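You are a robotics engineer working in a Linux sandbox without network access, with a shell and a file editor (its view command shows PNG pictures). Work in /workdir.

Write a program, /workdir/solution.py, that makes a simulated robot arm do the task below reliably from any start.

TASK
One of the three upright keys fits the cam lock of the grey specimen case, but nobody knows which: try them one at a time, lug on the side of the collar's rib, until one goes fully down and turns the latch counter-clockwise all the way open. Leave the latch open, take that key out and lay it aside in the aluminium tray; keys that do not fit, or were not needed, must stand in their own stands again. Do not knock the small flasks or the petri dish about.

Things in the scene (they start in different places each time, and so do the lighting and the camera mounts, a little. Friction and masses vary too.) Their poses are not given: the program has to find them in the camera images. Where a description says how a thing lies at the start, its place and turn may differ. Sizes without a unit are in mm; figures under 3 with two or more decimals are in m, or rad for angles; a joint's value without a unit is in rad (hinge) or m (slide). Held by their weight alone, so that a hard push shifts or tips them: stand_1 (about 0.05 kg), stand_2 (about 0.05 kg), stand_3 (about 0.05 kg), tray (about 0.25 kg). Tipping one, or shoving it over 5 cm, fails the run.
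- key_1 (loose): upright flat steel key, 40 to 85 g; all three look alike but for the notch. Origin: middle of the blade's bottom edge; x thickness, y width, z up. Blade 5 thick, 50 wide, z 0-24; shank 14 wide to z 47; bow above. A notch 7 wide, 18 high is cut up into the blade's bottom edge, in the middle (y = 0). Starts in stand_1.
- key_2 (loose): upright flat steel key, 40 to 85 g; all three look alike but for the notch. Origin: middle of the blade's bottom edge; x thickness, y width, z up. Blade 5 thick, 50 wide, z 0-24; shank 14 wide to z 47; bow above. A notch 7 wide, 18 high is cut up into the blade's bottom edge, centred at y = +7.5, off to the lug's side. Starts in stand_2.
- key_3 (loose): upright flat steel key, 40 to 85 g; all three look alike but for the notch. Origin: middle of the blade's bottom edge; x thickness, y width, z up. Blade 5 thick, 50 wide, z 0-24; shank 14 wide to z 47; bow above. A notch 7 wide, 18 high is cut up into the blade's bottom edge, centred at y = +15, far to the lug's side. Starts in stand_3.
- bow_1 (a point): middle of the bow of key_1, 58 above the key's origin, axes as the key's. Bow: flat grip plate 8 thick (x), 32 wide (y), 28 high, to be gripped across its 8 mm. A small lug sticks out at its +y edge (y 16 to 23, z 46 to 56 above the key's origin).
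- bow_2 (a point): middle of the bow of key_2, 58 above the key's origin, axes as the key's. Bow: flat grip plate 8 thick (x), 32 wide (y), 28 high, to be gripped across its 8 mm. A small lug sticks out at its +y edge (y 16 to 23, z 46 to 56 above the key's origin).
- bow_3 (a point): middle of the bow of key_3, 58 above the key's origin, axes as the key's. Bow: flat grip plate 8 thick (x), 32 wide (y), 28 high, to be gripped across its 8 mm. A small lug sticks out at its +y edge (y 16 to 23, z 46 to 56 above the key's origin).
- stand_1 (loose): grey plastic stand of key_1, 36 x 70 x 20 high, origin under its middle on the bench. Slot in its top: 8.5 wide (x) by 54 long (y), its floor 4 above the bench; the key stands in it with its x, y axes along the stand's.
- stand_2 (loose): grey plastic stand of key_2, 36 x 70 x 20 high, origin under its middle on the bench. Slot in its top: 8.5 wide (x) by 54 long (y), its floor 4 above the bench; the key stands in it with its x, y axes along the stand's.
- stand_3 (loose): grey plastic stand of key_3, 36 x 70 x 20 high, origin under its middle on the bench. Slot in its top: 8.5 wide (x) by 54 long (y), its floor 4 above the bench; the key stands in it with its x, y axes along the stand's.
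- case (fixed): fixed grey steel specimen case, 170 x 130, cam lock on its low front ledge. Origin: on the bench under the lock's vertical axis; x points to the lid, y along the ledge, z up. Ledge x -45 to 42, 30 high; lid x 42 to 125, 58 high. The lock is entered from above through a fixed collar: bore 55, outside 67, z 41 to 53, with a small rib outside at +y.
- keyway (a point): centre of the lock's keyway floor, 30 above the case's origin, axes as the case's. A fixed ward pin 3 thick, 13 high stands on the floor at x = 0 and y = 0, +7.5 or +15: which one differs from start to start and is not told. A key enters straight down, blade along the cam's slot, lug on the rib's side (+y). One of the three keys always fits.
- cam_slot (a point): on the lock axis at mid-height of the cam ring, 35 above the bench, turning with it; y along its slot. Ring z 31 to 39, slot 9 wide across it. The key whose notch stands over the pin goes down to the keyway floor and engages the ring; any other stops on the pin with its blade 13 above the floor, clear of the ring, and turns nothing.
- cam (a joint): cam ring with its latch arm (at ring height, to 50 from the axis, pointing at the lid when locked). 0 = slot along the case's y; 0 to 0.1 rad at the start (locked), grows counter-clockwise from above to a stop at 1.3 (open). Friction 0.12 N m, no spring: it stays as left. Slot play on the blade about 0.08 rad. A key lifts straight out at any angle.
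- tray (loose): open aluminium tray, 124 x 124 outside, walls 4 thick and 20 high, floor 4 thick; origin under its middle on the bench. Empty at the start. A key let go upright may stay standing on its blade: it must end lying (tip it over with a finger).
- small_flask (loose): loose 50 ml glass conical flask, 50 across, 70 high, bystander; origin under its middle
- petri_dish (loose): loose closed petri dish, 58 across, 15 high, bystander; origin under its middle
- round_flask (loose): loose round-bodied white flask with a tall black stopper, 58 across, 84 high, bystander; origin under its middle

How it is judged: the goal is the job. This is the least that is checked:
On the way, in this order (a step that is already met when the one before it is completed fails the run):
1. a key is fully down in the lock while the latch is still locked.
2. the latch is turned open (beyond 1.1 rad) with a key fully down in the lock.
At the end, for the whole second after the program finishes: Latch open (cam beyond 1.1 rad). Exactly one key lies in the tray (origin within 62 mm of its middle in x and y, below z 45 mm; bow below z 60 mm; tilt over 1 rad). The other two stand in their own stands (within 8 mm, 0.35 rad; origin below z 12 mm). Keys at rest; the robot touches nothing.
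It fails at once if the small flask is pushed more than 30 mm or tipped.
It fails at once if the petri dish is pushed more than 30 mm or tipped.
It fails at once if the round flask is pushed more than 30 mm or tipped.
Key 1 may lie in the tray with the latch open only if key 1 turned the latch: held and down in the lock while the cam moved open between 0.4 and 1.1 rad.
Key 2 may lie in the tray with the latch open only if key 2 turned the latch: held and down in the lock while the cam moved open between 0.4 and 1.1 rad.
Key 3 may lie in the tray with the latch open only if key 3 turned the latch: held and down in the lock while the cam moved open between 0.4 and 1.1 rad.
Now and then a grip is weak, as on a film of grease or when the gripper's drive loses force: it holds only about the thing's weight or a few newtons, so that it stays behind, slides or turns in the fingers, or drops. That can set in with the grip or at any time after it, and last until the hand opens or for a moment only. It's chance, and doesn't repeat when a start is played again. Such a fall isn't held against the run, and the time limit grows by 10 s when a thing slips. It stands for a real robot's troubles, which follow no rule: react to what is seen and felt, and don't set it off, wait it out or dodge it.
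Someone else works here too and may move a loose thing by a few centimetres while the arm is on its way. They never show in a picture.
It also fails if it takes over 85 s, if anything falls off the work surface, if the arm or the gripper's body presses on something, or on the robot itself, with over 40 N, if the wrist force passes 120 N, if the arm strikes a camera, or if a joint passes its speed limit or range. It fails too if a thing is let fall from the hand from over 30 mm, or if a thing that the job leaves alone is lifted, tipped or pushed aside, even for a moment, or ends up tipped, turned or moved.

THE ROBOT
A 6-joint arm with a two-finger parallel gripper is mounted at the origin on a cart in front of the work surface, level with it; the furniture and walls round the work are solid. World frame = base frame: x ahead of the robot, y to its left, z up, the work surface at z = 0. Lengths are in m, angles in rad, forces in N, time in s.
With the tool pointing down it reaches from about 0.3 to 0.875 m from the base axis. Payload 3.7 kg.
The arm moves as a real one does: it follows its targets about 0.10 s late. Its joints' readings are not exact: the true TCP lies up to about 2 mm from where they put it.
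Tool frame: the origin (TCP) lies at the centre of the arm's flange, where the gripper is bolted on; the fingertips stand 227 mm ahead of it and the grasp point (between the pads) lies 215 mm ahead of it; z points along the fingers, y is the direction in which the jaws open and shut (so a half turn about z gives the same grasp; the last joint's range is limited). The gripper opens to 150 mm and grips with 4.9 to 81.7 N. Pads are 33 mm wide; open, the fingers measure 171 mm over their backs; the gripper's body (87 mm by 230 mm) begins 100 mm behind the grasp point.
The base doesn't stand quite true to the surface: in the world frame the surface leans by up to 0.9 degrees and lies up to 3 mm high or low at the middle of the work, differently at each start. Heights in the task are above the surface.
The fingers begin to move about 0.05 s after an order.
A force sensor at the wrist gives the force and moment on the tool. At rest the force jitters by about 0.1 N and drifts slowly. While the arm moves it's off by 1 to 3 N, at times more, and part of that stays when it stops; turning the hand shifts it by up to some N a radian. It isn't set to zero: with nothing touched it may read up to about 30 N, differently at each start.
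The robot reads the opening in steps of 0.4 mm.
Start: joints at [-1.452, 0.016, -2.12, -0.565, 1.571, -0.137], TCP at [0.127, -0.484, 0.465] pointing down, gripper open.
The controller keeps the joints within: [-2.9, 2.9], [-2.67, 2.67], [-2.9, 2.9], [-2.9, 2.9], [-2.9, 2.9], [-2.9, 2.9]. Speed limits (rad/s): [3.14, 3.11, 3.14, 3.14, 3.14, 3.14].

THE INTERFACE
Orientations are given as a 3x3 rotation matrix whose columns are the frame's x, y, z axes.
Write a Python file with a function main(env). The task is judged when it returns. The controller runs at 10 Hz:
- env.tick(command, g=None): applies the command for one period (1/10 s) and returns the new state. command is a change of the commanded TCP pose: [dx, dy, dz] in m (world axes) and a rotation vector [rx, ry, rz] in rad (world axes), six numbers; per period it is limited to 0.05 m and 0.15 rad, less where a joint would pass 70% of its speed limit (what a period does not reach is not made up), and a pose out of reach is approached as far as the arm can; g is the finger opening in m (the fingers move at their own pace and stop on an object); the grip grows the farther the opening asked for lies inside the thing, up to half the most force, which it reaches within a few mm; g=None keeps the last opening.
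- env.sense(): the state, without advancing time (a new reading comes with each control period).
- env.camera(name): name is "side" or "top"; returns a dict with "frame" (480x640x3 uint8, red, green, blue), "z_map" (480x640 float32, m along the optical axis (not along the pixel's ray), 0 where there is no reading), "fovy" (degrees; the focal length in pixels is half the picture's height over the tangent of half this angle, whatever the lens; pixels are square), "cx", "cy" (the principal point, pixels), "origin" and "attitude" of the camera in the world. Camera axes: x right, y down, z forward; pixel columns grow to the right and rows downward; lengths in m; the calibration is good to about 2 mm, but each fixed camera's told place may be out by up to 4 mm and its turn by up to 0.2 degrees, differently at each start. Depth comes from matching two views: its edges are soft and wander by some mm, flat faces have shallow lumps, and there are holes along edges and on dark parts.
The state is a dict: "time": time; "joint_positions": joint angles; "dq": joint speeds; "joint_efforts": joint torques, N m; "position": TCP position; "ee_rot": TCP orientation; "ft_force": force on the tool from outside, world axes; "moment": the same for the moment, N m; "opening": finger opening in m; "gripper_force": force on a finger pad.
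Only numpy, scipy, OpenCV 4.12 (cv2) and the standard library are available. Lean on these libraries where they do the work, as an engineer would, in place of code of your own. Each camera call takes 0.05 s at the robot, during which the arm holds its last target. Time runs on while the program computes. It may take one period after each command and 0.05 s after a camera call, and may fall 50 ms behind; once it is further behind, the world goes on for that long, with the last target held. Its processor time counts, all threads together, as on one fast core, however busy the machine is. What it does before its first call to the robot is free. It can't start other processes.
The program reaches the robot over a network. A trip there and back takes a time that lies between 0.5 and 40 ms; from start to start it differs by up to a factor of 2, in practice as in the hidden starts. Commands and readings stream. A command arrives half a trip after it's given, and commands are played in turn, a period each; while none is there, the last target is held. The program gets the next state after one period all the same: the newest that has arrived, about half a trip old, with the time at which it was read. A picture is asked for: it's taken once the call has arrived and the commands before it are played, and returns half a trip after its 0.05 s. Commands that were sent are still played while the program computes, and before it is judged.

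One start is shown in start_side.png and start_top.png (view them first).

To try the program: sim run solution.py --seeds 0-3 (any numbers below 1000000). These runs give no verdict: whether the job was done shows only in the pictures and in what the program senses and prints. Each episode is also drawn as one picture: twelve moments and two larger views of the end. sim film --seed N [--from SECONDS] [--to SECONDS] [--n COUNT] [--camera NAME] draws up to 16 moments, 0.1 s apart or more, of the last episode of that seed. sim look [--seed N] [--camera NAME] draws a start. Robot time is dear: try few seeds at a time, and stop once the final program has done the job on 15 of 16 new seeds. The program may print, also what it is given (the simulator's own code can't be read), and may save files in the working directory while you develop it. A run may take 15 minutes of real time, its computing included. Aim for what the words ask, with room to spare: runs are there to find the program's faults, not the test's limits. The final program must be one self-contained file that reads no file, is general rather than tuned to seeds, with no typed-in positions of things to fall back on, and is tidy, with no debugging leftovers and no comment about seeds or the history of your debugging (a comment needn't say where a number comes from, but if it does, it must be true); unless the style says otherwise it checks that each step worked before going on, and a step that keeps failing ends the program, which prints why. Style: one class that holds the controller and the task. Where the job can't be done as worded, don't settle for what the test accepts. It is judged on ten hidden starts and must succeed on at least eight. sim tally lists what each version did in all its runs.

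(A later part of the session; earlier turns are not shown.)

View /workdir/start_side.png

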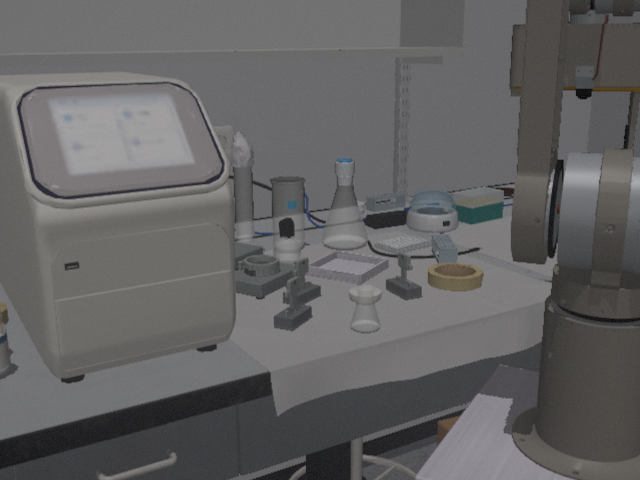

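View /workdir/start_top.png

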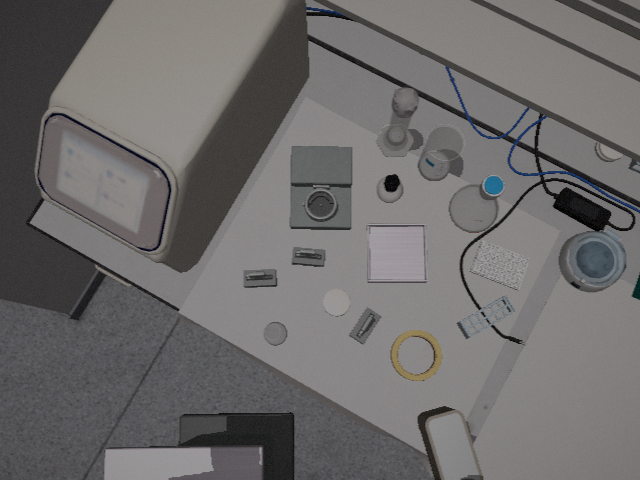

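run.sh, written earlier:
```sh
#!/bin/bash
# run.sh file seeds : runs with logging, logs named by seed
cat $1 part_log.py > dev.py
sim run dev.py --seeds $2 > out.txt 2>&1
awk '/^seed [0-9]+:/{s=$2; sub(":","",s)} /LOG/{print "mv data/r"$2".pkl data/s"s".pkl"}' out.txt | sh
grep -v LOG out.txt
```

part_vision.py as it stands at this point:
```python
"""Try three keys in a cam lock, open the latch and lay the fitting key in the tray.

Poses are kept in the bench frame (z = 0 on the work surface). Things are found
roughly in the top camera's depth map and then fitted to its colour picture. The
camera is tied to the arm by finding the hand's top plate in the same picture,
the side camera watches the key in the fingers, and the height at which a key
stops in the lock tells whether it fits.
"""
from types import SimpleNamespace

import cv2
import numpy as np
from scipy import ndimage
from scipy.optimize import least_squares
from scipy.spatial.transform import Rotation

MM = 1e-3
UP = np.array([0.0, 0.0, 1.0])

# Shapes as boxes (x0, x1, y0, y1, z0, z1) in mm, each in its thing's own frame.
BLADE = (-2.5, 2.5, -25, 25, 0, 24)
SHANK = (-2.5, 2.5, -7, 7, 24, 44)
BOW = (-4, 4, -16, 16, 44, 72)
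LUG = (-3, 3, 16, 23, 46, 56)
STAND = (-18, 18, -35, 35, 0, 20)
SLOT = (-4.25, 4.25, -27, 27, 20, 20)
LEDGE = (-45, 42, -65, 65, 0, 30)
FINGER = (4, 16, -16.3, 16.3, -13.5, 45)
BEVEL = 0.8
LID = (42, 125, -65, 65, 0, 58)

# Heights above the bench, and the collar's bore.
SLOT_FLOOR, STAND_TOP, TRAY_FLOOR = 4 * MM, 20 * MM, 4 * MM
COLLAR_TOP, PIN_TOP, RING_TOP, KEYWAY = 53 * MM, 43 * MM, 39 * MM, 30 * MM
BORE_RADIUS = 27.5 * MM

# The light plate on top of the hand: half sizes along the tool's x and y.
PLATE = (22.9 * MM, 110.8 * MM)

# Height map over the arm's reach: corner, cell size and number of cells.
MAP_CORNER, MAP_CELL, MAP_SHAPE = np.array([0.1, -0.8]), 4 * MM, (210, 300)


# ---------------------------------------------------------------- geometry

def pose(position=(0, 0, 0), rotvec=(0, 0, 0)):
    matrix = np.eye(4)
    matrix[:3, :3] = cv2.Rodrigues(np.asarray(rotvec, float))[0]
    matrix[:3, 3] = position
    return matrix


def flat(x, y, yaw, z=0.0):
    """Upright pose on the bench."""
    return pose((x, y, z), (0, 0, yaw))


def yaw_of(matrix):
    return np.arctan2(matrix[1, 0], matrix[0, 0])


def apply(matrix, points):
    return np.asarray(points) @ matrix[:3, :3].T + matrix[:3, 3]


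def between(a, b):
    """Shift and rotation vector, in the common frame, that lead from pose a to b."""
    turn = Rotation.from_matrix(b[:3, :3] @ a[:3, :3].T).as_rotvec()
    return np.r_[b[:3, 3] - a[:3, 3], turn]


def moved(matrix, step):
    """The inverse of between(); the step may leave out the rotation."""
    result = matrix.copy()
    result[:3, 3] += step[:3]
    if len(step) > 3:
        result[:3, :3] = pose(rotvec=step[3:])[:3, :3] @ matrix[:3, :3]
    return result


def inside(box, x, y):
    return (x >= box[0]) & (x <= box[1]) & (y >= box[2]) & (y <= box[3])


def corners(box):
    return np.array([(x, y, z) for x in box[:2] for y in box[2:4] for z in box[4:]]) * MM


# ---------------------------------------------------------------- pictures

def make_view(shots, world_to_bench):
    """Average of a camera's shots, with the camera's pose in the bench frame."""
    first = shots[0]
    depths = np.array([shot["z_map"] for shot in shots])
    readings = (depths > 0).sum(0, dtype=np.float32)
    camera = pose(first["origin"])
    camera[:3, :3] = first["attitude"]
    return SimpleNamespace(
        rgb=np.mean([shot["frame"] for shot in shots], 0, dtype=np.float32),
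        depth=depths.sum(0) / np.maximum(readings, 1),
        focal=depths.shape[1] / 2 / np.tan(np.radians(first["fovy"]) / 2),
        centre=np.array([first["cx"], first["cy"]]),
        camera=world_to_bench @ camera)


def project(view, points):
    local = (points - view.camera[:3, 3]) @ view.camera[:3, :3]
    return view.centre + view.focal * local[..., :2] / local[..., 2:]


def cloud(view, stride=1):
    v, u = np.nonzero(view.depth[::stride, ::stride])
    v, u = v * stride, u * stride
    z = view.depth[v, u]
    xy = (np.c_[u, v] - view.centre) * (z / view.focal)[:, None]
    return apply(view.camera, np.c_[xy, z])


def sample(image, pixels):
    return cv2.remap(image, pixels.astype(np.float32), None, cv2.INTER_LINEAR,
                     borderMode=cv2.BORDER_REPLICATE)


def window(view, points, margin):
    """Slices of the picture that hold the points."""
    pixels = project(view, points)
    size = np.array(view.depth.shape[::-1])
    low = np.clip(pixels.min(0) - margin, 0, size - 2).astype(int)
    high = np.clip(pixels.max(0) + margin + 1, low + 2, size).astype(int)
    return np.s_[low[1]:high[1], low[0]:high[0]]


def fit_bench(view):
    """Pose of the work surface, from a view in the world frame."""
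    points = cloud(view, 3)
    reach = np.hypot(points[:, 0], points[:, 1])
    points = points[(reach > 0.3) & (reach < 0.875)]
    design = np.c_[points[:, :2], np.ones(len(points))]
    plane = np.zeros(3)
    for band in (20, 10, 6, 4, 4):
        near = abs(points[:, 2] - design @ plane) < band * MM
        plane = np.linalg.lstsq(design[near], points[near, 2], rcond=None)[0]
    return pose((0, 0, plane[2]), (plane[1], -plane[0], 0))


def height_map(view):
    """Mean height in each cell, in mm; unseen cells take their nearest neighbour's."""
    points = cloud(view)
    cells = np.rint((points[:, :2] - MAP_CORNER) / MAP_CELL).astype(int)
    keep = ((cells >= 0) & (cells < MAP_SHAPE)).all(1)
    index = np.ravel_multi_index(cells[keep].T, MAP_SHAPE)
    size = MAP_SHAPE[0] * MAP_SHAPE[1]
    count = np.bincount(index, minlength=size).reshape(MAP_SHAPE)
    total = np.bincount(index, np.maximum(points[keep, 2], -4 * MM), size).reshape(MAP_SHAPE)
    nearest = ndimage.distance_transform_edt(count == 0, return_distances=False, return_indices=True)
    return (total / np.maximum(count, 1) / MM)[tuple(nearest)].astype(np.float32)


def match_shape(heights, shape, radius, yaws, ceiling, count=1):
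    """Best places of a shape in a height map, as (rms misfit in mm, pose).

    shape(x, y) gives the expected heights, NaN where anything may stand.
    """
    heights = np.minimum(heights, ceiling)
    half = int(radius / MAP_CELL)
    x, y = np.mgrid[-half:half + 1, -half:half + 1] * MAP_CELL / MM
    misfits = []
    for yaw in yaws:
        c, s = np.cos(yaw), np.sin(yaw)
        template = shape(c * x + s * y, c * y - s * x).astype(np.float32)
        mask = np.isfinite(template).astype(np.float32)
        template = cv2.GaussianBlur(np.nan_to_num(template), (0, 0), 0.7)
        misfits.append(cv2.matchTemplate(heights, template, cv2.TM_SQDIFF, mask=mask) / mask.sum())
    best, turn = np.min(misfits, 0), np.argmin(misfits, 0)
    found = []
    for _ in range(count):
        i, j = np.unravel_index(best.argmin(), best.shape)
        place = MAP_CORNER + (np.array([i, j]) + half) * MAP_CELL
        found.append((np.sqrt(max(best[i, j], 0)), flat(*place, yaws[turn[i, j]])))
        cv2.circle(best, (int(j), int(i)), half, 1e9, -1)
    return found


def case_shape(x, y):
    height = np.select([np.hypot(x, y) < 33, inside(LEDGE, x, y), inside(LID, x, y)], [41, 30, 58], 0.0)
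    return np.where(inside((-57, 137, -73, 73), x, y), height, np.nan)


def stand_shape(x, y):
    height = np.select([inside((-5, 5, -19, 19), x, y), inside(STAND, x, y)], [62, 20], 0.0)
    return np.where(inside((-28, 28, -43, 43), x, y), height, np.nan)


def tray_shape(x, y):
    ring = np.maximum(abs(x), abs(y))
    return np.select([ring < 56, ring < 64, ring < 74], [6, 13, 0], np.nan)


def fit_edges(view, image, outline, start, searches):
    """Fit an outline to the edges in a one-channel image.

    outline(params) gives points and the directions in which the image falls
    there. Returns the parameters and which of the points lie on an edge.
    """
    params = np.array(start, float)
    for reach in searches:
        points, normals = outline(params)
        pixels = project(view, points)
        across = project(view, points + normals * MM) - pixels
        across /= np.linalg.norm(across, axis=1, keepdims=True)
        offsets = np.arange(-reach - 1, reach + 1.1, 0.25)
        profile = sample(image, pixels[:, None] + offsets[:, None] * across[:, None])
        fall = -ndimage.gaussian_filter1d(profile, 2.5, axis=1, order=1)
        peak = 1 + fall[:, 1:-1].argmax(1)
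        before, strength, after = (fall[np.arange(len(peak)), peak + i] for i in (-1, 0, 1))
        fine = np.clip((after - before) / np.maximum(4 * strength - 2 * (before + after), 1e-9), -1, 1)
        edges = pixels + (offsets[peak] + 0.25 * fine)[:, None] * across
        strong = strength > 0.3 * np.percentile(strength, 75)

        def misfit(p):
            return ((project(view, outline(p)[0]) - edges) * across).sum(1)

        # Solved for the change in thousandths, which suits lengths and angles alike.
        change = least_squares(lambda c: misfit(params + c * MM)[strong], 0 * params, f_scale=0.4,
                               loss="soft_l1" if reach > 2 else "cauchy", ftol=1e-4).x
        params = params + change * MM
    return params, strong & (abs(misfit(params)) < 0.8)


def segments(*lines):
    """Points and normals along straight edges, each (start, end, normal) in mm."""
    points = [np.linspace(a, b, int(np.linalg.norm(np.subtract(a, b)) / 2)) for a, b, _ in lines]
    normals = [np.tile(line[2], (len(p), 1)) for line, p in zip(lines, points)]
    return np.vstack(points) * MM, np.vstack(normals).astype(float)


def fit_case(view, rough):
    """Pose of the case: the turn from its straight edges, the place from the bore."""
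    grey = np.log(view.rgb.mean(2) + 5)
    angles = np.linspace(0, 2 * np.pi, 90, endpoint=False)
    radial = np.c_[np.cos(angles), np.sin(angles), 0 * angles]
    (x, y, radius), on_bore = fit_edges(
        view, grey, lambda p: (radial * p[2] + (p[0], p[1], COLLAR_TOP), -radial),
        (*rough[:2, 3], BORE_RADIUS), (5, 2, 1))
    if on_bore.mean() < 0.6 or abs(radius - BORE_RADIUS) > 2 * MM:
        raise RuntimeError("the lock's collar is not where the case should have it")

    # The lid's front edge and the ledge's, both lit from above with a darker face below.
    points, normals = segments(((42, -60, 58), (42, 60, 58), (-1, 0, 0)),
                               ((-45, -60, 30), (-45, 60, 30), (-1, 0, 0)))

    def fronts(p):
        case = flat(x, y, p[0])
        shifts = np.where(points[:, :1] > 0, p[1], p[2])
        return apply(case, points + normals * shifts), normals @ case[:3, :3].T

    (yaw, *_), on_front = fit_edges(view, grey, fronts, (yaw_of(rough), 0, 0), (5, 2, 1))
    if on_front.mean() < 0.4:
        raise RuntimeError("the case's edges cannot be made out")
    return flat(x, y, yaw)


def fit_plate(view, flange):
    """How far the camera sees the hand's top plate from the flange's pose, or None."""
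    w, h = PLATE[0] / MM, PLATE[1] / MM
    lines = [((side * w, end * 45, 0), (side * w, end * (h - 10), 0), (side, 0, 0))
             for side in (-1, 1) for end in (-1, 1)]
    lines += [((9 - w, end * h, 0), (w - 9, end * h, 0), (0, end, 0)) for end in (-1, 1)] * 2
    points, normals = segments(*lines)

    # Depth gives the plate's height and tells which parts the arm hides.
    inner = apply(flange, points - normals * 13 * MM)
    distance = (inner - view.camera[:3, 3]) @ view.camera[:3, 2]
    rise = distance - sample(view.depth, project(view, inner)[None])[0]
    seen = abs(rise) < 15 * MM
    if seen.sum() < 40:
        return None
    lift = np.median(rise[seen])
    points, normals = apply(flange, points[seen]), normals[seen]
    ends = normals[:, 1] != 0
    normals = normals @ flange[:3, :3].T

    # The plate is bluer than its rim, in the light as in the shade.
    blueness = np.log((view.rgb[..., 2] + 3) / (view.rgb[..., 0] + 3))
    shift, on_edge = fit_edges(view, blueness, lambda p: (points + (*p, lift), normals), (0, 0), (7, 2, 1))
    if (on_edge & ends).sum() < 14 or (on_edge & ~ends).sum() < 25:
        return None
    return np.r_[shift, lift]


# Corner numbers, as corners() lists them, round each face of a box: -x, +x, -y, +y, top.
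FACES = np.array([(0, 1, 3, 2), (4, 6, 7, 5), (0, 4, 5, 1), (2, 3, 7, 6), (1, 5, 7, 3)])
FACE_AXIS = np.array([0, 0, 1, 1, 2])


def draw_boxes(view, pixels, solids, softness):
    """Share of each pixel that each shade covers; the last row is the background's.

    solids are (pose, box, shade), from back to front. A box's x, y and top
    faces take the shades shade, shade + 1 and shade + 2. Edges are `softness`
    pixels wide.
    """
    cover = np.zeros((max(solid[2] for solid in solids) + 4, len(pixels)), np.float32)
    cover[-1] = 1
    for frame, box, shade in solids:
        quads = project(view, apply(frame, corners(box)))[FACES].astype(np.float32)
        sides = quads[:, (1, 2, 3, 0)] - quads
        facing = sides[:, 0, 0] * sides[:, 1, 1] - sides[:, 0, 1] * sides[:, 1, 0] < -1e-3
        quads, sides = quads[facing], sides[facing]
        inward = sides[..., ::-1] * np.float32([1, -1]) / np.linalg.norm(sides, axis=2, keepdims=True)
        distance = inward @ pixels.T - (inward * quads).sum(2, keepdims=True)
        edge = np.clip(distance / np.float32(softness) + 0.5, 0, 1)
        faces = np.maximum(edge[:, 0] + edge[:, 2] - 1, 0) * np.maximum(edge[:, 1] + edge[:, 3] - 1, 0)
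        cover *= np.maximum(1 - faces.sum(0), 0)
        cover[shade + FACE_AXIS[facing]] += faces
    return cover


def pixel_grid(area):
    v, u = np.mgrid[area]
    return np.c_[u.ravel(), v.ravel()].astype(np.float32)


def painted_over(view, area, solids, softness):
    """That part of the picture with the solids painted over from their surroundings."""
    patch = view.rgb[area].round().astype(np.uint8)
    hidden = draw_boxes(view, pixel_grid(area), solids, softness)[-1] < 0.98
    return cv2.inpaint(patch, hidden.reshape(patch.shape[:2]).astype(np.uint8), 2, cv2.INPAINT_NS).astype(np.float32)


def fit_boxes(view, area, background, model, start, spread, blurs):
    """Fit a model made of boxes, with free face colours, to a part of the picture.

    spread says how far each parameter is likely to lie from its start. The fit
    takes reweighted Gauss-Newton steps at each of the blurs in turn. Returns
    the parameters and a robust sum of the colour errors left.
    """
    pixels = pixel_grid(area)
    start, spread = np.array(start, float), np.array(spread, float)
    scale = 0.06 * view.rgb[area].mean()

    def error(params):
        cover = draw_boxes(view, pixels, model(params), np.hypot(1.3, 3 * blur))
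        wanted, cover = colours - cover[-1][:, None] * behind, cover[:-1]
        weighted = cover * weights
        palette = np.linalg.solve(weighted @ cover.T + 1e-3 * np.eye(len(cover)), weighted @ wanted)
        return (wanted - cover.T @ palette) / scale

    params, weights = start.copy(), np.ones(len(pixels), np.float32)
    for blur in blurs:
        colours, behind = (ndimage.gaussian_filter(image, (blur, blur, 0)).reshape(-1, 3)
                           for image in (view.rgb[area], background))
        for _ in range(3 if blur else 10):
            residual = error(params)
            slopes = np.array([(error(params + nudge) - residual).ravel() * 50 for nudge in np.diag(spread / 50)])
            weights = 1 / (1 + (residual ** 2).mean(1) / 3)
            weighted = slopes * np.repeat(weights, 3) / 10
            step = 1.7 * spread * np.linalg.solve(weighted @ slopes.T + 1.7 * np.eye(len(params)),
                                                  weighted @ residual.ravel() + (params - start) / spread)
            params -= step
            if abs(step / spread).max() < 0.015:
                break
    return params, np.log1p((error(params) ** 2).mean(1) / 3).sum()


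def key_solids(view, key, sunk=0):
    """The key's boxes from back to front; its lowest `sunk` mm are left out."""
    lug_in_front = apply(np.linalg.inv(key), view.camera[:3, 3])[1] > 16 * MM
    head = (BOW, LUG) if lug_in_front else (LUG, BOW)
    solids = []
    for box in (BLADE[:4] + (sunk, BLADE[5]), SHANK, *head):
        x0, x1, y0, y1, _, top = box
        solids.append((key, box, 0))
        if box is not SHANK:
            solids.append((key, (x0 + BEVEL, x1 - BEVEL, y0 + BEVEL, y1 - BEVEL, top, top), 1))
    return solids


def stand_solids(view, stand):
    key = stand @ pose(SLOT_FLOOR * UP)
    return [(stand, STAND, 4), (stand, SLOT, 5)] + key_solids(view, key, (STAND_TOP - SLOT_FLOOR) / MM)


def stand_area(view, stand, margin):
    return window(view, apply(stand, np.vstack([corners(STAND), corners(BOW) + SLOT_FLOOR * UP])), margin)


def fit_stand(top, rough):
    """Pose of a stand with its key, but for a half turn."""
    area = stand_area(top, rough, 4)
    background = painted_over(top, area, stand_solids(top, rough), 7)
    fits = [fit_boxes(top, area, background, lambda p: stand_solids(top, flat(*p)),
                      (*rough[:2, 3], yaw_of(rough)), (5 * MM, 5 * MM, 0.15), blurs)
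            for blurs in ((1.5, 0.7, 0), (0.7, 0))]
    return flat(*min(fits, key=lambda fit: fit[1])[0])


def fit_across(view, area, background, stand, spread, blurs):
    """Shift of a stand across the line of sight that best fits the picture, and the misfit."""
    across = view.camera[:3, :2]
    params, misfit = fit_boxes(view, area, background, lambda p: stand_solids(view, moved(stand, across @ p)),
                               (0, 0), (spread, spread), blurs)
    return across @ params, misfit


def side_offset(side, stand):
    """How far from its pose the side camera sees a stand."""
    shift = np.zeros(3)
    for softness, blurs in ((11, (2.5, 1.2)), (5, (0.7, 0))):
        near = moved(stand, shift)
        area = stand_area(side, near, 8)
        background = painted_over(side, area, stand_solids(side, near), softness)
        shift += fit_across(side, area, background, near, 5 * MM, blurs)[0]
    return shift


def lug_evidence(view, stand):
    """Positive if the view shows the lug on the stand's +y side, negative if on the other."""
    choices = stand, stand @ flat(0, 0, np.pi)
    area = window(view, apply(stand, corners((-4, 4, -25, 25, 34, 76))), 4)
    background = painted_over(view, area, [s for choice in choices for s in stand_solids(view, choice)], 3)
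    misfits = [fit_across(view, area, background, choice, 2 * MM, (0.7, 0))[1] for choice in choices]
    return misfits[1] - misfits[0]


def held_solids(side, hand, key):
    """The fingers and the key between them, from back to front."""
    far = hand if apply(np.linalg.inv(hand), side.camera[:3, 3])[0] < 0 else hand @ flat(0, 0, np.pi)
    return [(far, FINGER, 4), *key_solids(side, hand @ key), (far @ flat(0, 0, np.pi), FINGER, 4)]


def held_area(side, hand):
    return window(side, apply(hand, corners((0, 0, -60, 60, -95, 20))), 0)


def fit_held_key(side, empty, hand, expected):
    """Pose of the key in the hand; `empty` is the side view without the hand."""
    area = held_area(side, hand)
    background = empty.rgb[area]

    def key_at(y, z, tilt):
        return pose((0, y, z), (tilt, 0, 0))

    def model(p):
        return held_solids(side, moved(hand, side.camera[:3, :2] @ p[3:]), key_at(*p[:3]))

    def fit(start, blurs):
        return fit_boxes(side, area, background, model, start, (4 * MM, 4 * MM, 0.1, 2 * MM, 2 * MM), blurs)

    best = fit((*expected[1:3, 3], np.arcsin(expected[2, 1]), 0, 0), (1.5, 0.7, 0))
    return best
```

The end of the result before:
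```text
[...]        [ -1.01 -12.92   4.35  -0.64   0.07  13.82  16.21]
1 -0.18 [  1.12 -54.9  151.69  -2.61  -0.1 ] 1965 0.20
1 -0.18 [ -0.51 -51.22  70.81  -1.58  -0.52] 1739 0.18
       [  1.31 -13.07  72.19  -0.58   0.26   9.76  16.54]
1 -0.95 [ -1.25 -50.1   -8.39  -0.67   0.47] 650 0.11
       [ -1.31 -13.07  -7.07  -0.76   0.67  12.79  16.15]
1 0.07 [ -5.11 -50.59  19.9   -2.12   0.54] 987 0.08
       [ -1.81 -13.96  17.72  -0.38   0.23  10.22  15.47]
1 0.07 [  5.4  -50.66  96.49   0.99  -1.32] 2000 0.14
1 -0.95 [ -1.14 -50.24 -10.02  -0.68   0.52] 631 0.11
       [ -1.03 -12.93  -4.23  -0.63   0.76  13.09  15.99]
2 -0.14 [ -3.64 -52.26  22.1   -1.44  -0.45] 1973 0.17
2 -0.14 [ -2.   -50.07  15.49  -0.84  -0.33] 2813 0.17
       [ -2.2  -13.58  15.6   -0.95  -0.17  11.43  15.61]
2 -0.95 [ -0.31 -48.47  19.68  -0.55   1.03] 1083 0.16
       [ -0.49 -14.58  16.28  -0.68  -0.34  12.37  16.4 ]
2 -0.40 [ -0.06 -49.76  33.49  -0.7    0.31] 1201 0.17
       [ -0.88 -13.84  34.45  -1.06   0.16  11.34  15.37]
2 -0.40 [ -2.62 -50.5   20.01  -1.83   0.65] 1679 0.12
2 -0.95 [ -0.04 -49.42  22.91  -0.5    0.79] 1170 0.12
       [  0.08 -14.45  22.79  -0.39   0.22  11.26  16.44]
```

```bash
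cd /workdir; python3 - <<'E'
s=open('part_vision.py').read()
s=s.replace("FINGER = (4, 16, -16.3, 16.3, -13.5, 45)\n","TRAY = (-62, 62, -62, 62, 0, 20)\nFINGER = (4, 16, -16.2, 16.2, -13.5, 45)\n")
s=s.replace('''# The light plate''','''# The hand frame sits at the grasp point, x along the jaws and z up the fingers.
HAND_TO_FLANGE = np.array([[0, -1, 0, 0], [-1, 0, 0, 0], [0, 0, -1, 0.215], [0, 0, 0, 1.0]])
FLANGE_TO_HAND = np.linalg.inv(HAND_TO_FLANGE)
GRIP_HEIGHT = 50 * MM      # grasp point above the key's origin
CARRY_HEIGHT = 105 * MM    # of the lowest point of key or fingers, clear of keys and flasks
OPEN, SHUT = 40 * MM, 0.0
TOUCH, JAM = 3.0, 25.0     # N: a contact, and a force at which to back off

# The light plate''')
s=s.replace('''def stand_shape(x, y):
    height = np.select([inside((-5, 5, -19, 19), x, y), inside(STAND, x, y)], [62, 20], 0.0)''','''def stand_shape(x, y, ridge=62):
    height = np.select([inside((-5, 5, -19, 19), x, y), inside(STAND, x, y)], [ridge, 20], 0.0)''')
s=s.replace('''def stand_solids(view, stand):
    key = stand @ pose(SLOT_FLOOR * UP)
    return [(stand, STAND, 4), (stand, SLOT, 5)] + key_solids(view, key, (STAND_TOP - SLOT_FLOOR) / MM)''','''def stand_solids(view, stand, with_key=True):
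    solids = [(stand, STAND, 4), (stand, SLOT, 5)]
    if with_key:
        solids += key_solids(view, stand @ pose(SLOT_FLOOR * UP), (STAND_TOP - SLOT_FLOOR) / MM)
    return solids''')
s=s.replace('''def fit_stand(top, rough):
    """Pose of a stand with its key, but for a half turn."""''','''def fit_stand(top, rough, with_key=True):
    """Pose of a stand, but for a half turn."""''').replace("stand_solids(top, rough), 7)","stand_solids(top, rough, with_key), 7)").replace("stand_solids(top, flat(*p)),","stand_solids(top, flat(*p), with_key),")
i=s.index("    best = fit((*expected")
s=s[:i]+'''    fits = [fit((*expected[1:3, 3], tilt_of(expected), 0, 0), (1.5, 0.7, 0))]

    # The key may also have slid or swung far: start again from the best of a coarse grid.
    grid = [(0.058 * np.sin(tilt), z * MM - 0.058 * np.cos(tilt), tilt, *fits[0][0][3:])
            for z in range(-16, 28, 6) for tilt in np.arange(-0.8, 0.9, 0.2)]
    coarse = SimpleNamespace(**{**vars(side), "focal": side.focal / 2, "centre": side.centre / 2})
    pixels = pixel_grid(area)[::3] / 2
    change = np.minimum(abs(np.log((side.rgb[area] + 5) / (background + 5))).mean(2), 0.2).ravel()[::3] - 0.08
    overlap = [(1 - draw_boxes(coarse, pixels, [(hand @ key_at(*p[:3]), box, 0) for box in (BLADE, SHANK)], 1.3)[-1])
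               @ change for p in grid]
    start = np.array(grid[int(np.argmax(overlap))])
    if (abs(start - fits[0][0])[:3] > (7 * MM, 5 * MM, 0.15)).any():
        fits.append(fit(start, (1.5, 0.7, 0)))
    return key_at(*min(fits, key=lambda fit: fit[1])[0][:3])


def has_moved(before, now, frame, box):
    """Whether a thing's edges have left their place between two views of one camera."""
    points = apply(frame, corners(box))
    patch, search = window(before, points, 2), window(before, points, 30)

    def edges(rgb):
        grey = np.log(rgb.mean(2) + 5)
        return np.clip(np.dstack([cv2.Sobel(grey, -1, 1, 0), cv2.Sobel(grey, -1, 0, 1)]), -1, 1)

    score = cv2.matchTemplate(edges(now.rgb[search]), edges(before.rgb[patch]), cv2.TM_CCORR_NORMED)
    home = np.array([patch[0].start - search[0].start, patch[1].start - search[1].start])
    best = np.unravel_index(score.argmax(), score.shape)
    return score.max() < 0.4 or abs(best - home).max() > 1
'''
s=s.replace('''    coarse = SimpleNamespace(**{**vars(side), "focal": side.focal / 2, "centre": side.centre / 2})
    pixels = pixel_grid(area)[::3] / 2
''','''    pixels = pixel_grid(area)[::3]
''').replace("draw_boxes(coarse, pixels, [(hand @ key_at(*p[:3]), box, 0) for box in (BLADE, SHANK)], 1.3)","draw_boxes(side, pixels, [(hand @ key_at(*p[:3]), box, 0) for box in (BLADE, SHANK)], 2)")
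s=s.replace('''def apply(''','''def tilt_of(matrix):
    """Turn about the x axis."""
    return np.arctan2(matrix[2, 1], matrix[2, 2])


def wrapped(angle):
    return (angle + np.pi) % (2 * np.pi) - np.pi


def apply(''')
open('part_vision.py','w').write(s)
E
cat > part_ctl.py <<'E'


class KeyRobot:
    """The arm's controller and the task."""

    def __init__(self, env):
        self.env = env
        self.state = env.sense()
        self.bench = np.eye(4)          # bench frame in the world
        self.offset = np.zeros(3)       # where the top camera sees the hand, less where the arm reads it
        self.trim = np.zeros(6)         # added to the commands against the arm's sag
        self.sent = self.flange()       # last pose commanded, in the world
        self.hand = self.measured()     # wanted pose of the hand
        self.opening = None
        self.key = None                 # pose of the held key in the hand
        self.sight_bias = None          # how the side camera misreads the undisturbed key
        self.calibrated = False
        self.latch_open = False
        self.slot_yaw = 0.05            # the cam's slot in the case's frame

    def say(self, text):
        print(f"{self.state['time']:5.1f} s  {text}")

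    # ------------------------------------------------------------ arm

    def flange(self):
        flange = pose(self.state["position"])
        flange[:3, :3] = self.state["ee_rot"]
        return flange

    def measured(self):
        return moved(np.linalg.inv(self.bench) @ self.flange() @ FLANGE_TO_HAND, self.offset)

    def force(self):
        return self.state["ft_force"]

    def holding(self):
        return self.key is not None and self.state["opening"] > 3 * MM

    def step(self, hand):
        flange = self.bench @ moved(moved(hand, self.trim), -self.offset) @ HAND_TO_FLANGE
        self.state = self.env.tick(between(self.sent, flange), self.opening)
        self.sent, self.hand = flange, hand

    def wait(self, ticks):
        for _ in range(ticks):
            self.step(self.hand)

    def settle(self):
        """Come to rest and take out what is left of the tracking error."""
        self.wait(2)
        for _ in range(6):
            error = between(self.measured(), self.hand)
            self.trim += 0.4 * error
            self.wait(1)
            if abs(error[:3]).max() < 0.5 * MM and abs(error[3:]).max() < 0.004:
                break

    def move(self, *goals, speed=0.3, limit=np.inf):
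        """Go through the goals with rounded corners; False if the force passed the limit."""
        start, rest = self.hand, self.force()
        legs = np.array([between(a, b) for a, b in zip((start, *goals), goals)])
        times = 0.25 + np.hypot(np.linalg.norm(legs[:, :3], axis=1) / speed,
                                np.linalg.norm(legs[:, 3:], axis=1) / 0.95)
        begins = np.r_[0, np.cumsum(times[:-1] - 0.35 * np.minimum(times[:-1], times[1:]))]
        for tick in range(int(np.ceil(10 * (begins[-1] + times[-1])))):
            shares = (1 - np.cos(np.pi * np.clip((0.1 * (tick + 1) - begins) / times, 0, 1))) / 2
            hand = start
            for leg, share in zip(legs, shares):
                hand = moved(hand, leg * share)
            self.step(hand)
            if np.linalg.norm(self.force() - rest) > limit:
                self.step(moved(self.measured(), 2 * MM * UP))
                return False
        return True

    def raised(self, hand):
        """The same pose at carrying height."""
        below = 12 * MM if self.key is None else -apply(hand @ self.key, corners(BLADE))[:, 2].min() + hand[2, 3]
        return moved(hand, (CARRY_HEIGHT + below - hand[2, 3]) * UP)

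    def travel(self, goal):
        """Up to carrying height, across and down to the goal."""
        goals = [self.raised(goal)]
        if self.hand[2, 3] < self.raised(self.hand)[2, 3] - 5 * MM:
            goals.insert(0, self.raised(self.hand))
        if abs(goal[2, 3] - goals[-1][2, 3]) > 1 * MM:
            goals.append(goal)
        self.move(*goals)

    def hand_for(self, key):
        return key @ np.linalg.inv(self.key)

    def key_height(self):
        return (self.measured() @ self.key)[2, 3]

    def feel_down(self, lowest, speed=0.012):
        """Lower the key until it touches; its height then, or None if it got down to `lowest`."""
        rests = [self.force()[2]] * 3
        while (self.hand @ self.key)[2, 3] > lowest - 1.5 * MM and self.holding():
            self.trim[:2] += 0.15 * between(self.measured(), self.hand)[:2]
            self.step(moved(self.hand, -0.1 * speed * UP))
            if self.force()[2] - np.median(rests) > TOUCH:
                height = self.key_height()
                self.step(moved(self.hand, (height + 0.3 * MM - (self.hand @ self.key)[2, 3]) * UP))
                return height
            rests.append(self.force()[2])
        return None

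    def set_fingers(self, opening):
        """Open or shut the fingers and wait until they stand still."""
        self.opening = opening
        self.wait(2)
        for _ in range(12):
            before = self.state["opening"]
            self.wait(1)
            if abs(self.state["opening"] - before) < 1 * MM:
                break

    # ------------------------------------------------------------ seeing

    def look(self, name, shots=1):
        view = make_view([self.env.camera(name) for _ in range(shots)], np.linalg.inv(self.bench))
        self.state = self.env.sense()
        if name == "side":
            view.camera[:3, 3] -= self.side_error
        return view

    def survey(self):
        """Find the bench, the case, the stands and the tray."""
        top = self.look("top", 3)
        self.side_error = np.zeros(3)
        self.bench = fit_bench(top)
        top.camera = np.linalg.inv(self.bench) @ top.camera
        self.hand = self.measured()
        side = self.look("side", 2)
        heights = height_map(top)

        misfit, rough = match_shape(heights, case_shape, 0.156, np.arange(36) * np.pi / 18, 80)[0]
        if misfit > 16:
            raise RuntimeError("the case is not to be seen")
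        self.case = fit_case(top, rough)
        self.tray = SimpleNamespace(pose=self.find_tray(heights), box=TRAY, side=side)
        found = match_shape(heights, stand_shape, 0.052, np.arange(-9, 9) * np.pi / 18, 80, 3)
        if found[-1][0] > 9.5:
            raise RuntimeError("fewer than three keys are to be seen")
        poses = [fit_stand(top, rough) for _, rough in found]
        self.side_error = np.median([side_offset(side, stand) for stand in poses], 0)
        side.camera[:3, 3] -= self.side_error

        # Where the pictures leave the lug's side open, take the shorter turn to the lock.
        self.stands = []
        for stand in poses:
            evidence = lug_evidence(top, stand) + lug_evidence(side, stand)
            print('   lug', round(yaw_of(stand),2), round(evidence), stand[:2,3].round(3)) #DBG
            if evidence + 20 * np.cos(yaw_of(stand) - yaw_of(self.case)) < 0:
                stand = stand @ flat(0, 0, np.pi)
            self.stands.append(SimpleNamespace(pose=stand, box=STAND, side=side))
        self.stands.sort(key=lambda stand: np.linalg.norm(stand.pose[:2, 3] - self.hand[:2, 3]))

        # What the hand's body could hit, leaving out the robot itself.
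        points = cloud(top, 3)
        robot = np.minimum(np.linalg.norm(points[:, :2] - self.hand[:2, 3], axis=1) - 0.16,
                           np.linalg.norm(points[:, :2], axis=1) - 0.3) < 0
        self.tall = points[~robot & (points[:, 2] > 0.1) & (points[:, 2] < 0.4)]
        self.first_top, self.first_side = top, side
        self.show = self.choose_show()
        self.env.note(bench=self.bench,case=self.case,side_error=self.side_error) #DBG
        print('   clear', [round(self.clearance(s.pose@pose(.054*UP))*1e3) for s in self.stands], round(min(self.clearance(self.case@flat(0,0,a,.08)) for a in np.arange(0,1.5,.1))*1e3), 'show',self.show[:3,3].round(2)) #DBG

    @staticmethod
    def find_tray(heights):
        misfit, tray = match_shape(heights, tray_shape, 0.104, np.arange(12) * np.pi / 24, 25)[0]
        if misfit > 5:
            raise RuntimeError("the tray is not to be seen")
        return tray

    def clearance(self, hand):
        """Distance from the hand's body to the nearest tall thing."""
        local = apply(np.linalg.inv(hand), self.tall)
        gaps = np.c_[abs(local[:, :2]) - (0.115, 0.044), 0.1 - local[:, 2]]
        return np.linalg.norm(np.maximum(gaps, 0), axis=1).min(initial=1.0)

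    def choose_show(self):
        """Hand pose that shows the side camera the blade face on, against a light background."""
        side = self.first_side
        middle = (self.case[:2, 3] + np.mean([stand.pose[:2, 3] for stand in self.stands], 0)) / 2
        choices = []
        for shift in np.mgrid[-4:5, -4:5].reshape(2, -1).T * 0.025:
            ray = middle + shift - side.camera[:2, 3]
            hand = flat(*middle + shift, np.arctan2(ray[1], ray[0]), CARRY_HEIGHT + GRIP_HEIGHT)
            depths = side.depth[held_area(side, hand)]
            distance = (hand[:3, 3] - side.camera[:3, 3]) @ side.camera[:3, 2]
            hidden = ((depths > 0) & (depths < distance - 0.03)).mean() > 0.02
            behind = side.rgb[window(side, apply(hand, corners((0, 0, -32, 32, -60, -15))), 0)].mean(2)
            light = np.minimum(behind / np.percentile(side.rgb[::8, ::8], 90), 1).mean()
            cramped = self.clearance(hand) < 0.04
            choices.append((light - 0.8 * np.linalg.norm(shift) - hidden - 2 * cramped, hand))
        return max(choices, key=lambda choice: choice[0])[1]

    def calibrate(self):
        """Tie the top camera to the arm at its present pose."""
        self.settle()
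        shift = fit_plate(self.look("top"), self.measured() @ HAND_TO_FLANGE)
        print('   plate', None if shift is None else ((self.offset+shift)*1e3).round(1)) #DBG
        if shift is None or (self.calibrated and np.linalg.norm(shift[:2]) > 2.5 * MM):
            return
        # Heights are only compared with each other, so theirs is set once.
        self.offset += shift * (1, 1, not self.calibrated)
        self.calibrated = True

    def clear_view(self, place):
        """Move the arm out of the top camera's way to a place, and look."""
        eye = self.first_top.camera[:3, 3]
        choices = []
        for near in (self.show, self.case, self.tray.pose, *(stand.pose for stand in self.stands)):
            for turn in (-0.5, 0.3):
                hand = self.raised(flat(*near[:2, 3], yaw_of(self.show) + 0.5 + turn))
                body = apply(hand, [(x, 0, z) for x in (-0.08, 0, 0.08) for z in (0.12, 0.2)] + [(0, 0, 0), (0, 0, 0.3)])
                wrist = hand[:3, 3] + 0.3 * UP
                arm = wrist - np.outer(np.linspace(0.3, 1, 6), (*wrist[:2], -0.2))
                balls, radii = np.vstack([body, arm]), np.r_[[0.045] * len(body), [0.09] * len(arm)]
                scale = eye[2] / (eye[2] - balls[:, 2])
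                shadows = eye[:2] + (balls[:, :2] - eye[:2]) * scale[:, None]
                gap = (np.linalg.norm(shadows - place[:2], axis=1) - radii * scale).min()
                way = between(self.hand, hand)
                choices.append((min(gap, 0.12) - 0.05 * np.linalg.norm(way[:3]) - 0.01 * np.linalg.norm(way[3:])
                                - (self.clearance(hand) < 0.025), hand))
        self.travel(max(choices, key=lambda choice: choice[0])[1])
        self.wait(1)
        return self.look("top", 2)

    def heights_near(self, top, place, radius):
        """Height map that is flat but for the surroundings of a place."""
        cells = MAP_CORNER + np.moveaxis(np.indices(MAP_SHAPE), 0, -1) * MAP_CELL
        return np.where(np.linalg.norm(cells - place[:2], axis=2) < radius, height_map(top), np.float32(0))

    def find_again(self, thing):
        """Measure a stand or the tray anew, near where it was."""
        old = thing.pose
        top = self.clear_view(old[:3, 3])
        if thing is self.tray:
            thing.pose = self.find_tray(self.heights_near(top, old[:3, 3], 0.17))
        else:
            with_key = self.key is None
            misfit, rough = match_shape(self.heights_near(top, old[:3, 3], 0.095),
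                                        lambda x, y: stand_shape(x, y, 62 if with_key else 17), 0.052,
                                        yaw_of(old) + np.arange(-5, 6) * np.pi / 18, 80)[0]
            print('   refind', misfit) #DBG
            if misfit > 9.5:
                raise RuntimeError("a stand is no longer to be seen")
            thing.pose = fit_stand(top, rough, with_key)
        thing.side = self.look("side")
        self.say(f"found it {np.linalg.norm(between(old, thing.pose)[:3]) / MM:.0f} mm from where it was")

    def is_in_place(self, thing):
        """Check with the side camera that a thing is where it was; if not, find it again."""
        if not has_moved(thing.side, self.look("side"), thing.pose, thing.box):
            return True
        self.say(f"the {'tray' if thing is self.tray else 'stand'} seems to have been moved")
        self.find_again(thing)
        return False

    def inspect(self):
        """Show the key to the side camera; returns its slip (y, z, tilt) since the last look."""
        self.travel(self.show)
        self.wait(2)
        if not self.holding():
            return None
        seen = fit_held_key(self.look("side"), self.first_side, self.measured(), self.key)
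        slip = np.r_[(seen - self.key)[1:3, 3], tilt_of(seen) - tilt_of(self.key)]
        print('   inhand', (slip*1e3).round(1), 'open', self.state['opening'], round(self.state['gripper_force'])) #DBG
        first = self.sight_bias is None
        if not first:
            slip -= self.sight_bias
        limits = (2.5 * MM, 3 * MM, 0.07) if first else (1.5 * MM, 2 * MM, 0.05)
        if (abs(slip) < limits).all():
            self.sight_bias = slip if first else self.sight_bias
            return np.zeros(3)
        self.sight_bias = np.zeros(3) if first else self.sight_bias
        self.key = moved(self.key, np.r_[0, slip[:2], slip[2], 0, 0])
        self.say(f"the key has slipped {slip[0] / MM:.0f} mm across, {slip[1] / MM:.0f} mm up and {slip[2]:.2f} rad")
        return slip

    # ------------------------------------------------------------ task

    def grip(self, key):
        """Shut the fingers on the bow of the key at that pose."""
        self.set_fingers(SHUT)
        if not 6 * MM < self.state["opening"] < 10 * MM:
            self.say(f"the fingers shut to {self.state['opening'] / MM:.0f} mm, not on a bow")
            self.set_fingers(OPEN)
            return False
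        self.key = pose((0, *apply(np.linalg.inv(self.measured()), key[:3, 3])[1:]))
        self.sight_bias = None
        return True

    def release(self):
        self.set_fingers(OPEN * 0.7)
        self.key = None

    def pick(self, stand):
        for _ in range(4):
            self.opening = OPEN
            key = stand.pose @ pose(SLOT_FLOOR * UP)
            self.travel(self.raised(key))
            self.calibrate()
            if not self.is_in_place(stand):
                continue
            if not self.move(key @ pose(GRIP_HEIGHT * UP), speed=0.12, limit=8):
                self.say("the fingers met something on the way down")
            else:
                self.settle()
                if not self.is_in_place(stand):
                    continue
                if self.grip(key):
                    return
            self.find_again(stand)
        raise RuntimeError("the key cannot be taken from its stand")

    def lift_out(self):
        """Draw the key straight up, gently at first."""
        if not self.move(moved(self.hand, 30 * MM * UP), speed=0.08, limit=JAM):
            raise RuntimeError("the key is stuck")

    def put_back(self, stand):
        """Stand the key in its slot and let go; False if it is not seated."""
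        for _ in range(3):
            self.travel(self.hand_for(stand.pose @ pose((STAND_TOP + 6 * MM) * UP)))
            self.calibrate()
            if self.is_in_place(stand):
                break
        else:
            raise RuntimeError("the stand does not stay in place")
        self.settle()
        height = self.feel_down(SLOT_FLOOR - 3 * MM, 0.015)
        print('   seat', height) #DBG
        if height is not None and height < SLOT_FLOOR + 4 * MM:
            self.release()
            return True
        self.say("the key did not seat in its stand")
        self.lift_out()
        if height is not None:
            self.find_again(stand)
        return False

    def in_lock(self, height, x=0.0, y=0.0, yaw=0.0):
        """Hand pose that has the key over the cam's slot, give or take."""
        return self.hand_for(self.case @ flat(0, 0, self.slot_yaw, height) @ flat(x, y, yaw))

    def insert(self):
        """Lower the key into the lock; returns the height at which it stops, or None."""
        self.travel(self.in_lock(COLLAR_TOP + 6 * MM))
        self.calibrate()
        self.settle()
        height = self.feel_down(KEYWAY - 3 * MM)
        print('   stop', height) #DBG
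        on_collar = [(0, y * MM, 0) for y in (1.5, -1.5, 3, -3)]
        on_ring = [(x * MM, 0, yaw) for x, yaw in ((0, 0.05), (0, -0.05), (1.5, 0), (-1.5, 0), (3, 0), (-3, 0))]
        for low, high, trials in ((PIN_TOP + 6 * MM, np.inf, on_collar), (KEYWAY + 4 * MM, RING_TOP + 2 * MM, on_ring)):
            for trial in trials:
                if height is None or not low < height < high:
                    break
                self.move(moved(self.hand, 2 * MM * UP))
                self.move(self.in_lock(height + 2 * MM, *trial))
                self.wait(1)
                height = self.feel_down(KEYWAY - 3 * MM)
                print('   stop', trial, height) #DBG
        return height

    def turn(self):
        """Turn the key counter-clockwise until the cam's stop is felt."""
        start = yaw_of(np.linalg.inv(self.case) @ self.hand @ self.key)
        centre = (self.hand @ self.key)[:3, 3]
        angle, rate, rest, torques = start, 0.0, self.force(), []
        while angle < 1.5 and self.holding():
            rate = min(rate + 0.02, 0.07, max(0.015, (1.28 - angle) / 3))
            angle += rate
            self.step(self.hand_for(pose(centre, (0, 0, yaw_of(self.case) + angle))))
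            torques.append(-self.state["moment"][2])
            if np.linalg.norm(self.force() - rest) > JAM or torques[-1] - np.median(torques[-10:]) > 0.2:
                break
        reached = yaw_of(np.linalg.inv(self.case) @ self.measured() @ self.key)
        print('   turn', round(reached,3), np.round(torques,2), (self.force()-rest).round(1)) #DBG
        self.move(self.hand_for(pose(centre, (0, 0, yaw_of(self.case) + reached - 0.07))))
        self.slot_yaw = min(reached - 0.08, 1.3)
        return 1.25 < reached and angle < 1.5

    def try_in_lock(self):
        """Returns whether the key fits, or None if the trial told nothing."""
        height = self.insert()
        fits = None
        if height is None:
            self.say("the key met no firm stop in the lock")
        elif height < KEYWAY + 4 * MM:
            self.say("the key is fully down")
            fits = True
            self.latch_open = self.turn()
            self.say("the latch is open" if self.latch_open else "the latch's stop was not felt")
        elif height < PIN_TOP + 3 * MM:
            self.say("the key stops on the pin")
            fits = False
        self.lift_out()
        return fits

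    def lay_in_tray(self):
        """Set the blade down in the tray and let the key sink over onto a finger."""
        for _ in range(3):
            yaws = yaw_of(self.hand) + np.arange(-4, 5) * 0.3
            rooms = [min(self.clearance(flat(*self.tray.pose[:2, 3], yaw, GRIP_HEIGHT) @ pose((x, 0, 0)))
                         for x in (-0.035, 0.025)) for yaw in yaws]
            yaw = yaws[np.argmax(np.minimum(rooms, 0.04) - 0.005 * abs(yaws - yaws[4]))]
            spot = flat(*self.tray.pose[:2, 3], yaw) @ pose((-34 * MM, 0, 0))
            self.travel(self.hand_for(spot @ pose(30 * MM * UP)))
            if self.is_in_place(self.tray):
                break
        else:
            raise RuntimeError("the tray does not stay in place")
        self.move(self.hand_for(spot @ pose((TRAY_FLOOR + 7 * MM) * UP)), speed=0.06, limit=8)
        self.wait(2)
        height = self.feel_down(TRAY_FLOOR - 4 * MM)
        print('   tray', height) #DBG
        if height is not None and height > TRAY_FLOOR + 6 * MM:
            self.say("the key did not reach the tray's floor")
            self.lift_out()
            self.find_again(self.tray)
            return False
        self.release()
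        self.move(moved(self.hand, spot[:3, 0] * 62 * MM - 6 * MM * UP), speed=0.045, limit=JAM)
        return True

    def try_key(self, stand):
        """Take one key to the lock, and on to the tray if it fits or back if not."""
        fits = None
        for _ in range(9):
            if self.key is None:
                self.pick(stand)
                self.lift_out()
            slip = self.inspect()
            if slip is None:
                raise RuntimeError("the key was lost")
            if slip.any() and not fits:
                fits = None
            if self.latch_open:
                if self.lay_in_tray():
                    return True
            elif fits is False or slip.any():
                if self.put_back(stand) and fits is False:
                    return False
            else:
                fits = self.try_in_lock()
        raise RuntimeError("the trials with one key keep failing")

    def run(self):
        self.survey()
        for number, stand in enumerate(self.stands * 2):
            self.say(f"trying key {number % 3 + 1} of 3")
            if self.try_key(stand):
                break
        else:
            raise RuntimeError("no key opens the lock")
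        self.clear_view(self.tray.pose[:3, 3])
        self.say("done")


def main(env):
    robot = KeyRobot(env)
    try:
        robot.run()
    except RuntimeError as error:
        robot.say(f"giving up: {error}")
E
cat part_vision.py part_ctl.py > work.py; ./run.sh work.py 0-3
```

```text
seed 0: stopped at 37.32 s: the arm or the gripper's body pressed on something with over 40 N (gripper body/arm wrist3 on cycler_c11) (37.32 s, 1.12 s of it while the program computed)
  peaks (forces smoothed over 0.04 s; joint_speed as a share of its limit): {'wrist_N': 47.38, 'joint_speed': 0.45}
  printed:
       lug -0.84 130 [ 0.498 -0.251]
       lug 0.09 26 [ 0.399 -0.375]
       lug 0.43 41 [ 0.451 -0.079]
       clear [209, 126, 0] 0 show [ 0.55 -0.23  0.16]
      0.3 s  trying key 1 of 3
       plate [ 3.5 -0.8  0.7]
       inhand [ -0.8  -0.7 -10. ] open 0.00766 41
       plate [ 3.4 -1.1  2.1]
       stop 0.04278064814520159
     11.9 s  the key stops on the pin
       inhand [-0.6 -0.6 -7. ] open 0.00766 41
       plate [ 3.5 -0.9  0.3]
       seat 0.003950421341022109
     19.3 s  trying key 2 of 3
       plate [ 4.2 -0.9  0.8]
       inhand [ 0.4 -0.7 -0.4] open 0.00766 41
       plate [ 4.2 -1.2 -0.1]
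       stop 0.04277490711344365
     29.0 s  the key stops on the pin
       inhand [ 0.3 -0.4 -4.2] open 0.00766 41
       plate [ 4.2 -1.   0.6]
       seat 0.003941440659417324
     35.6 s  trying key 3 of 3
seed 1: ran (29.02 s, 0.84 s of it while the program computed)
  peaks (forces smoothed over 0.04 s; joint_speed as a share of its limit): {'wrist_N': 12.95, 'joint_speed': 0.42}
  printed:
       lug -0.17 65 [ 0.374 -0.264]
       lug 0.34 34 [ 0.483 -0.251]
       lug 0.35 41 [ 0.451 -0.083]
       clear [198, 97, 0] 0 show [ 0.46 -0.23  0.16]
      0.3 s  trying key 1 of 3
       plate [-1.1  2.9 -1.7]
       inhand [-1.2  1.   1.4] open 0.00766 41
       plate [-0.8  3.1 -2.8]
       stop 0.03003012525033044
     13.3 s  the key is fully down
       turn 1.404 [-0.04 -0.03  0.12  0.12  0.12  0.15  0.14  0.15  0.16  0.16  0.18  0.18
      0.19  0.19  0.23  0.22  0.25  0.25  0.24  0.25  0.26  0.25  0.27  0.25
      0.25  0.26  0.26  0.26  0.25  0.27  0.32  0.74] [ 1.7 -1.4 -2. ]
     16.9 s  the latch is open
       inhand [-0.8  0.8  4.4] open 0.00766 41
       tray 0.004352570202142789
     27.7 s  done
seed 2: stopped at 63.64 s: the program stopped with an error, or used up its computing time (63.64 s, 1.49 s of it while the program computed)
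  peaks (forces smoothed over 0.04 s; joint_speed as a share of its limit): {'wrist_N': 19.01, 'joint_speed': 0.4}; upsets: ['tray was moved 19 mm at 2.5 s']
  printed:
    Traceback (most recent call last):
      File "/workdir/dev.py", line 986, in main
    OSError: [Errno 27] File too large
       lug -0.14 25 [ 0.394 -0.313]
       lug -0.54 73 [ 0.51  -0.096]
       lug -0.59 107 [ 0.46  -0.184]
       clear [197, 123, 22] 52 show [ 0.49 -0.32  0.16]
      0.3 s  trying key 1 of 3
       plate [ 4.  -0.5  0.1]
       inhand [-0.7  1.9  0.5] open 0.00766 41
       plate [ 4.6 -0.5  0. ]
       stop 0.04212218569914464
     11.9 s  the key stops on the pin
       inhand [-0.8  2.5  5.6] open 0.00766 41
       plate [ 4.1 -0.5 -0.6]
       seat 0.003968532742009652
     19.0 s  trying key 2 of 3
       plate [ 4.7 -0.5  0.3]
       inhand [-2.2  1.  -7.6] open 0.00766 41
       plate [ 4.5 -0.5  0.3]
       stop 0.042488874722696454
     29.0 s  the key stops on the pin
       inhand [-1.7  0.8 -7.6] open 0.00766 41
       plate [ 4.8 -0.2 -0.2]
       seat 0.0039143221372585635
     36.1 s  trying key 3 of 3
       plate [ 5.4  0.5 -0.7]
       inhand [-1.3  1.  -8.5] open 0.00766 41
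       plate [ 4.9 -0.5 -0.5]
       stop 0.029927727407449173
     47.1 s  the key is fully down
       turn 1.403 [-0.04  0.05  0.08  0.08  0.1   0.06  0.07  0.09  0.08  0.07  0.08  0.08
      0.09  0.09  0.08  0.09  0.09  0.09  0.08  0.1   0.09  0.08  0.08  0.1
      0.1   0.1   0.1   0.09  0.16  0.18  0.2   0.59] [-2.7 -4.  -0. ]
     50.7 s  the latch is open
       inhand [-0.8  3.2  8.1] open 0.00766 41
     54.4 s  the key has slipped 0 mm across, 2 mm up and 0.02 rad
     55.5 s  the tray seems to have been moved
     57.2 s  found it 18 mm from where it was
       tray 0.006865750249885824
     63.6 s  done
seed 3: ran (31.42 s, 1.38 s of it while the program computed)
  peaks (forces smoothed over 0.04 s; joint_speed as a share of its limit): {'wrist_N': 14.62, 'joint_speed': 0.43}; upsets: ['tray was moved 25 mm at 2.5 s']
  printed:
       lug -0.57 92 [ 0.342 -0.323]
       lug -0.53 144 [ 0.469 -0.106]
       lug 0.98 0 [ 0.387 -0.244]
       clear [268, 137, 44] 26 show [ 0.48 -0.26  0.16]
      0.3 s  trying key 1 of 3
       plate [ 1.9 -4.2 -2. ]
       inhand [0.7 1.4 4. ] open 0.00766 41
       plate [ 2.2 -3.3 -2.6]
       stop 0.030255731855033552
     13.3 s  the key is fully down
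       turn 1.402 [0.1  0.1  0.11 0.12 0.1  0.11 0.1  0.11 0.11 0.1  0.1  0.12 0.13 0.1
     0.11 0.11 0.11 0.12 0.12 0.1  0.12 0.11 0.12 0.1  0.11 0.11 0.11 0.11
     0.12 0.11 0.26 0.66] [ 6.2 -2.6 -7.1]
     16.9 s  the latch is open
       inhand [0.8 1.3 6.3] open 0.00766 41
     22.0 s  the tray seems to have been moved
     23.6 s  found it 23 mm from where it was
       tray 0.003840550368606685
     30.1 s  done
seed 0 drawn, picture: /workdir/pics/film_22_0.png
seed 1 drawn, picture: /workdir/pics/film_22_1.png
seed 2 drawn, picture: /workdir/pics/film_22_2.png
seed 3 drawn, picture: /workdir/pics/film_22_3.png
4 run
sh: line 3: syntax error near unexpected token `('
sh: line 3: `mv data/rprint('LOG',k).pkl data/s2.pkl'
```

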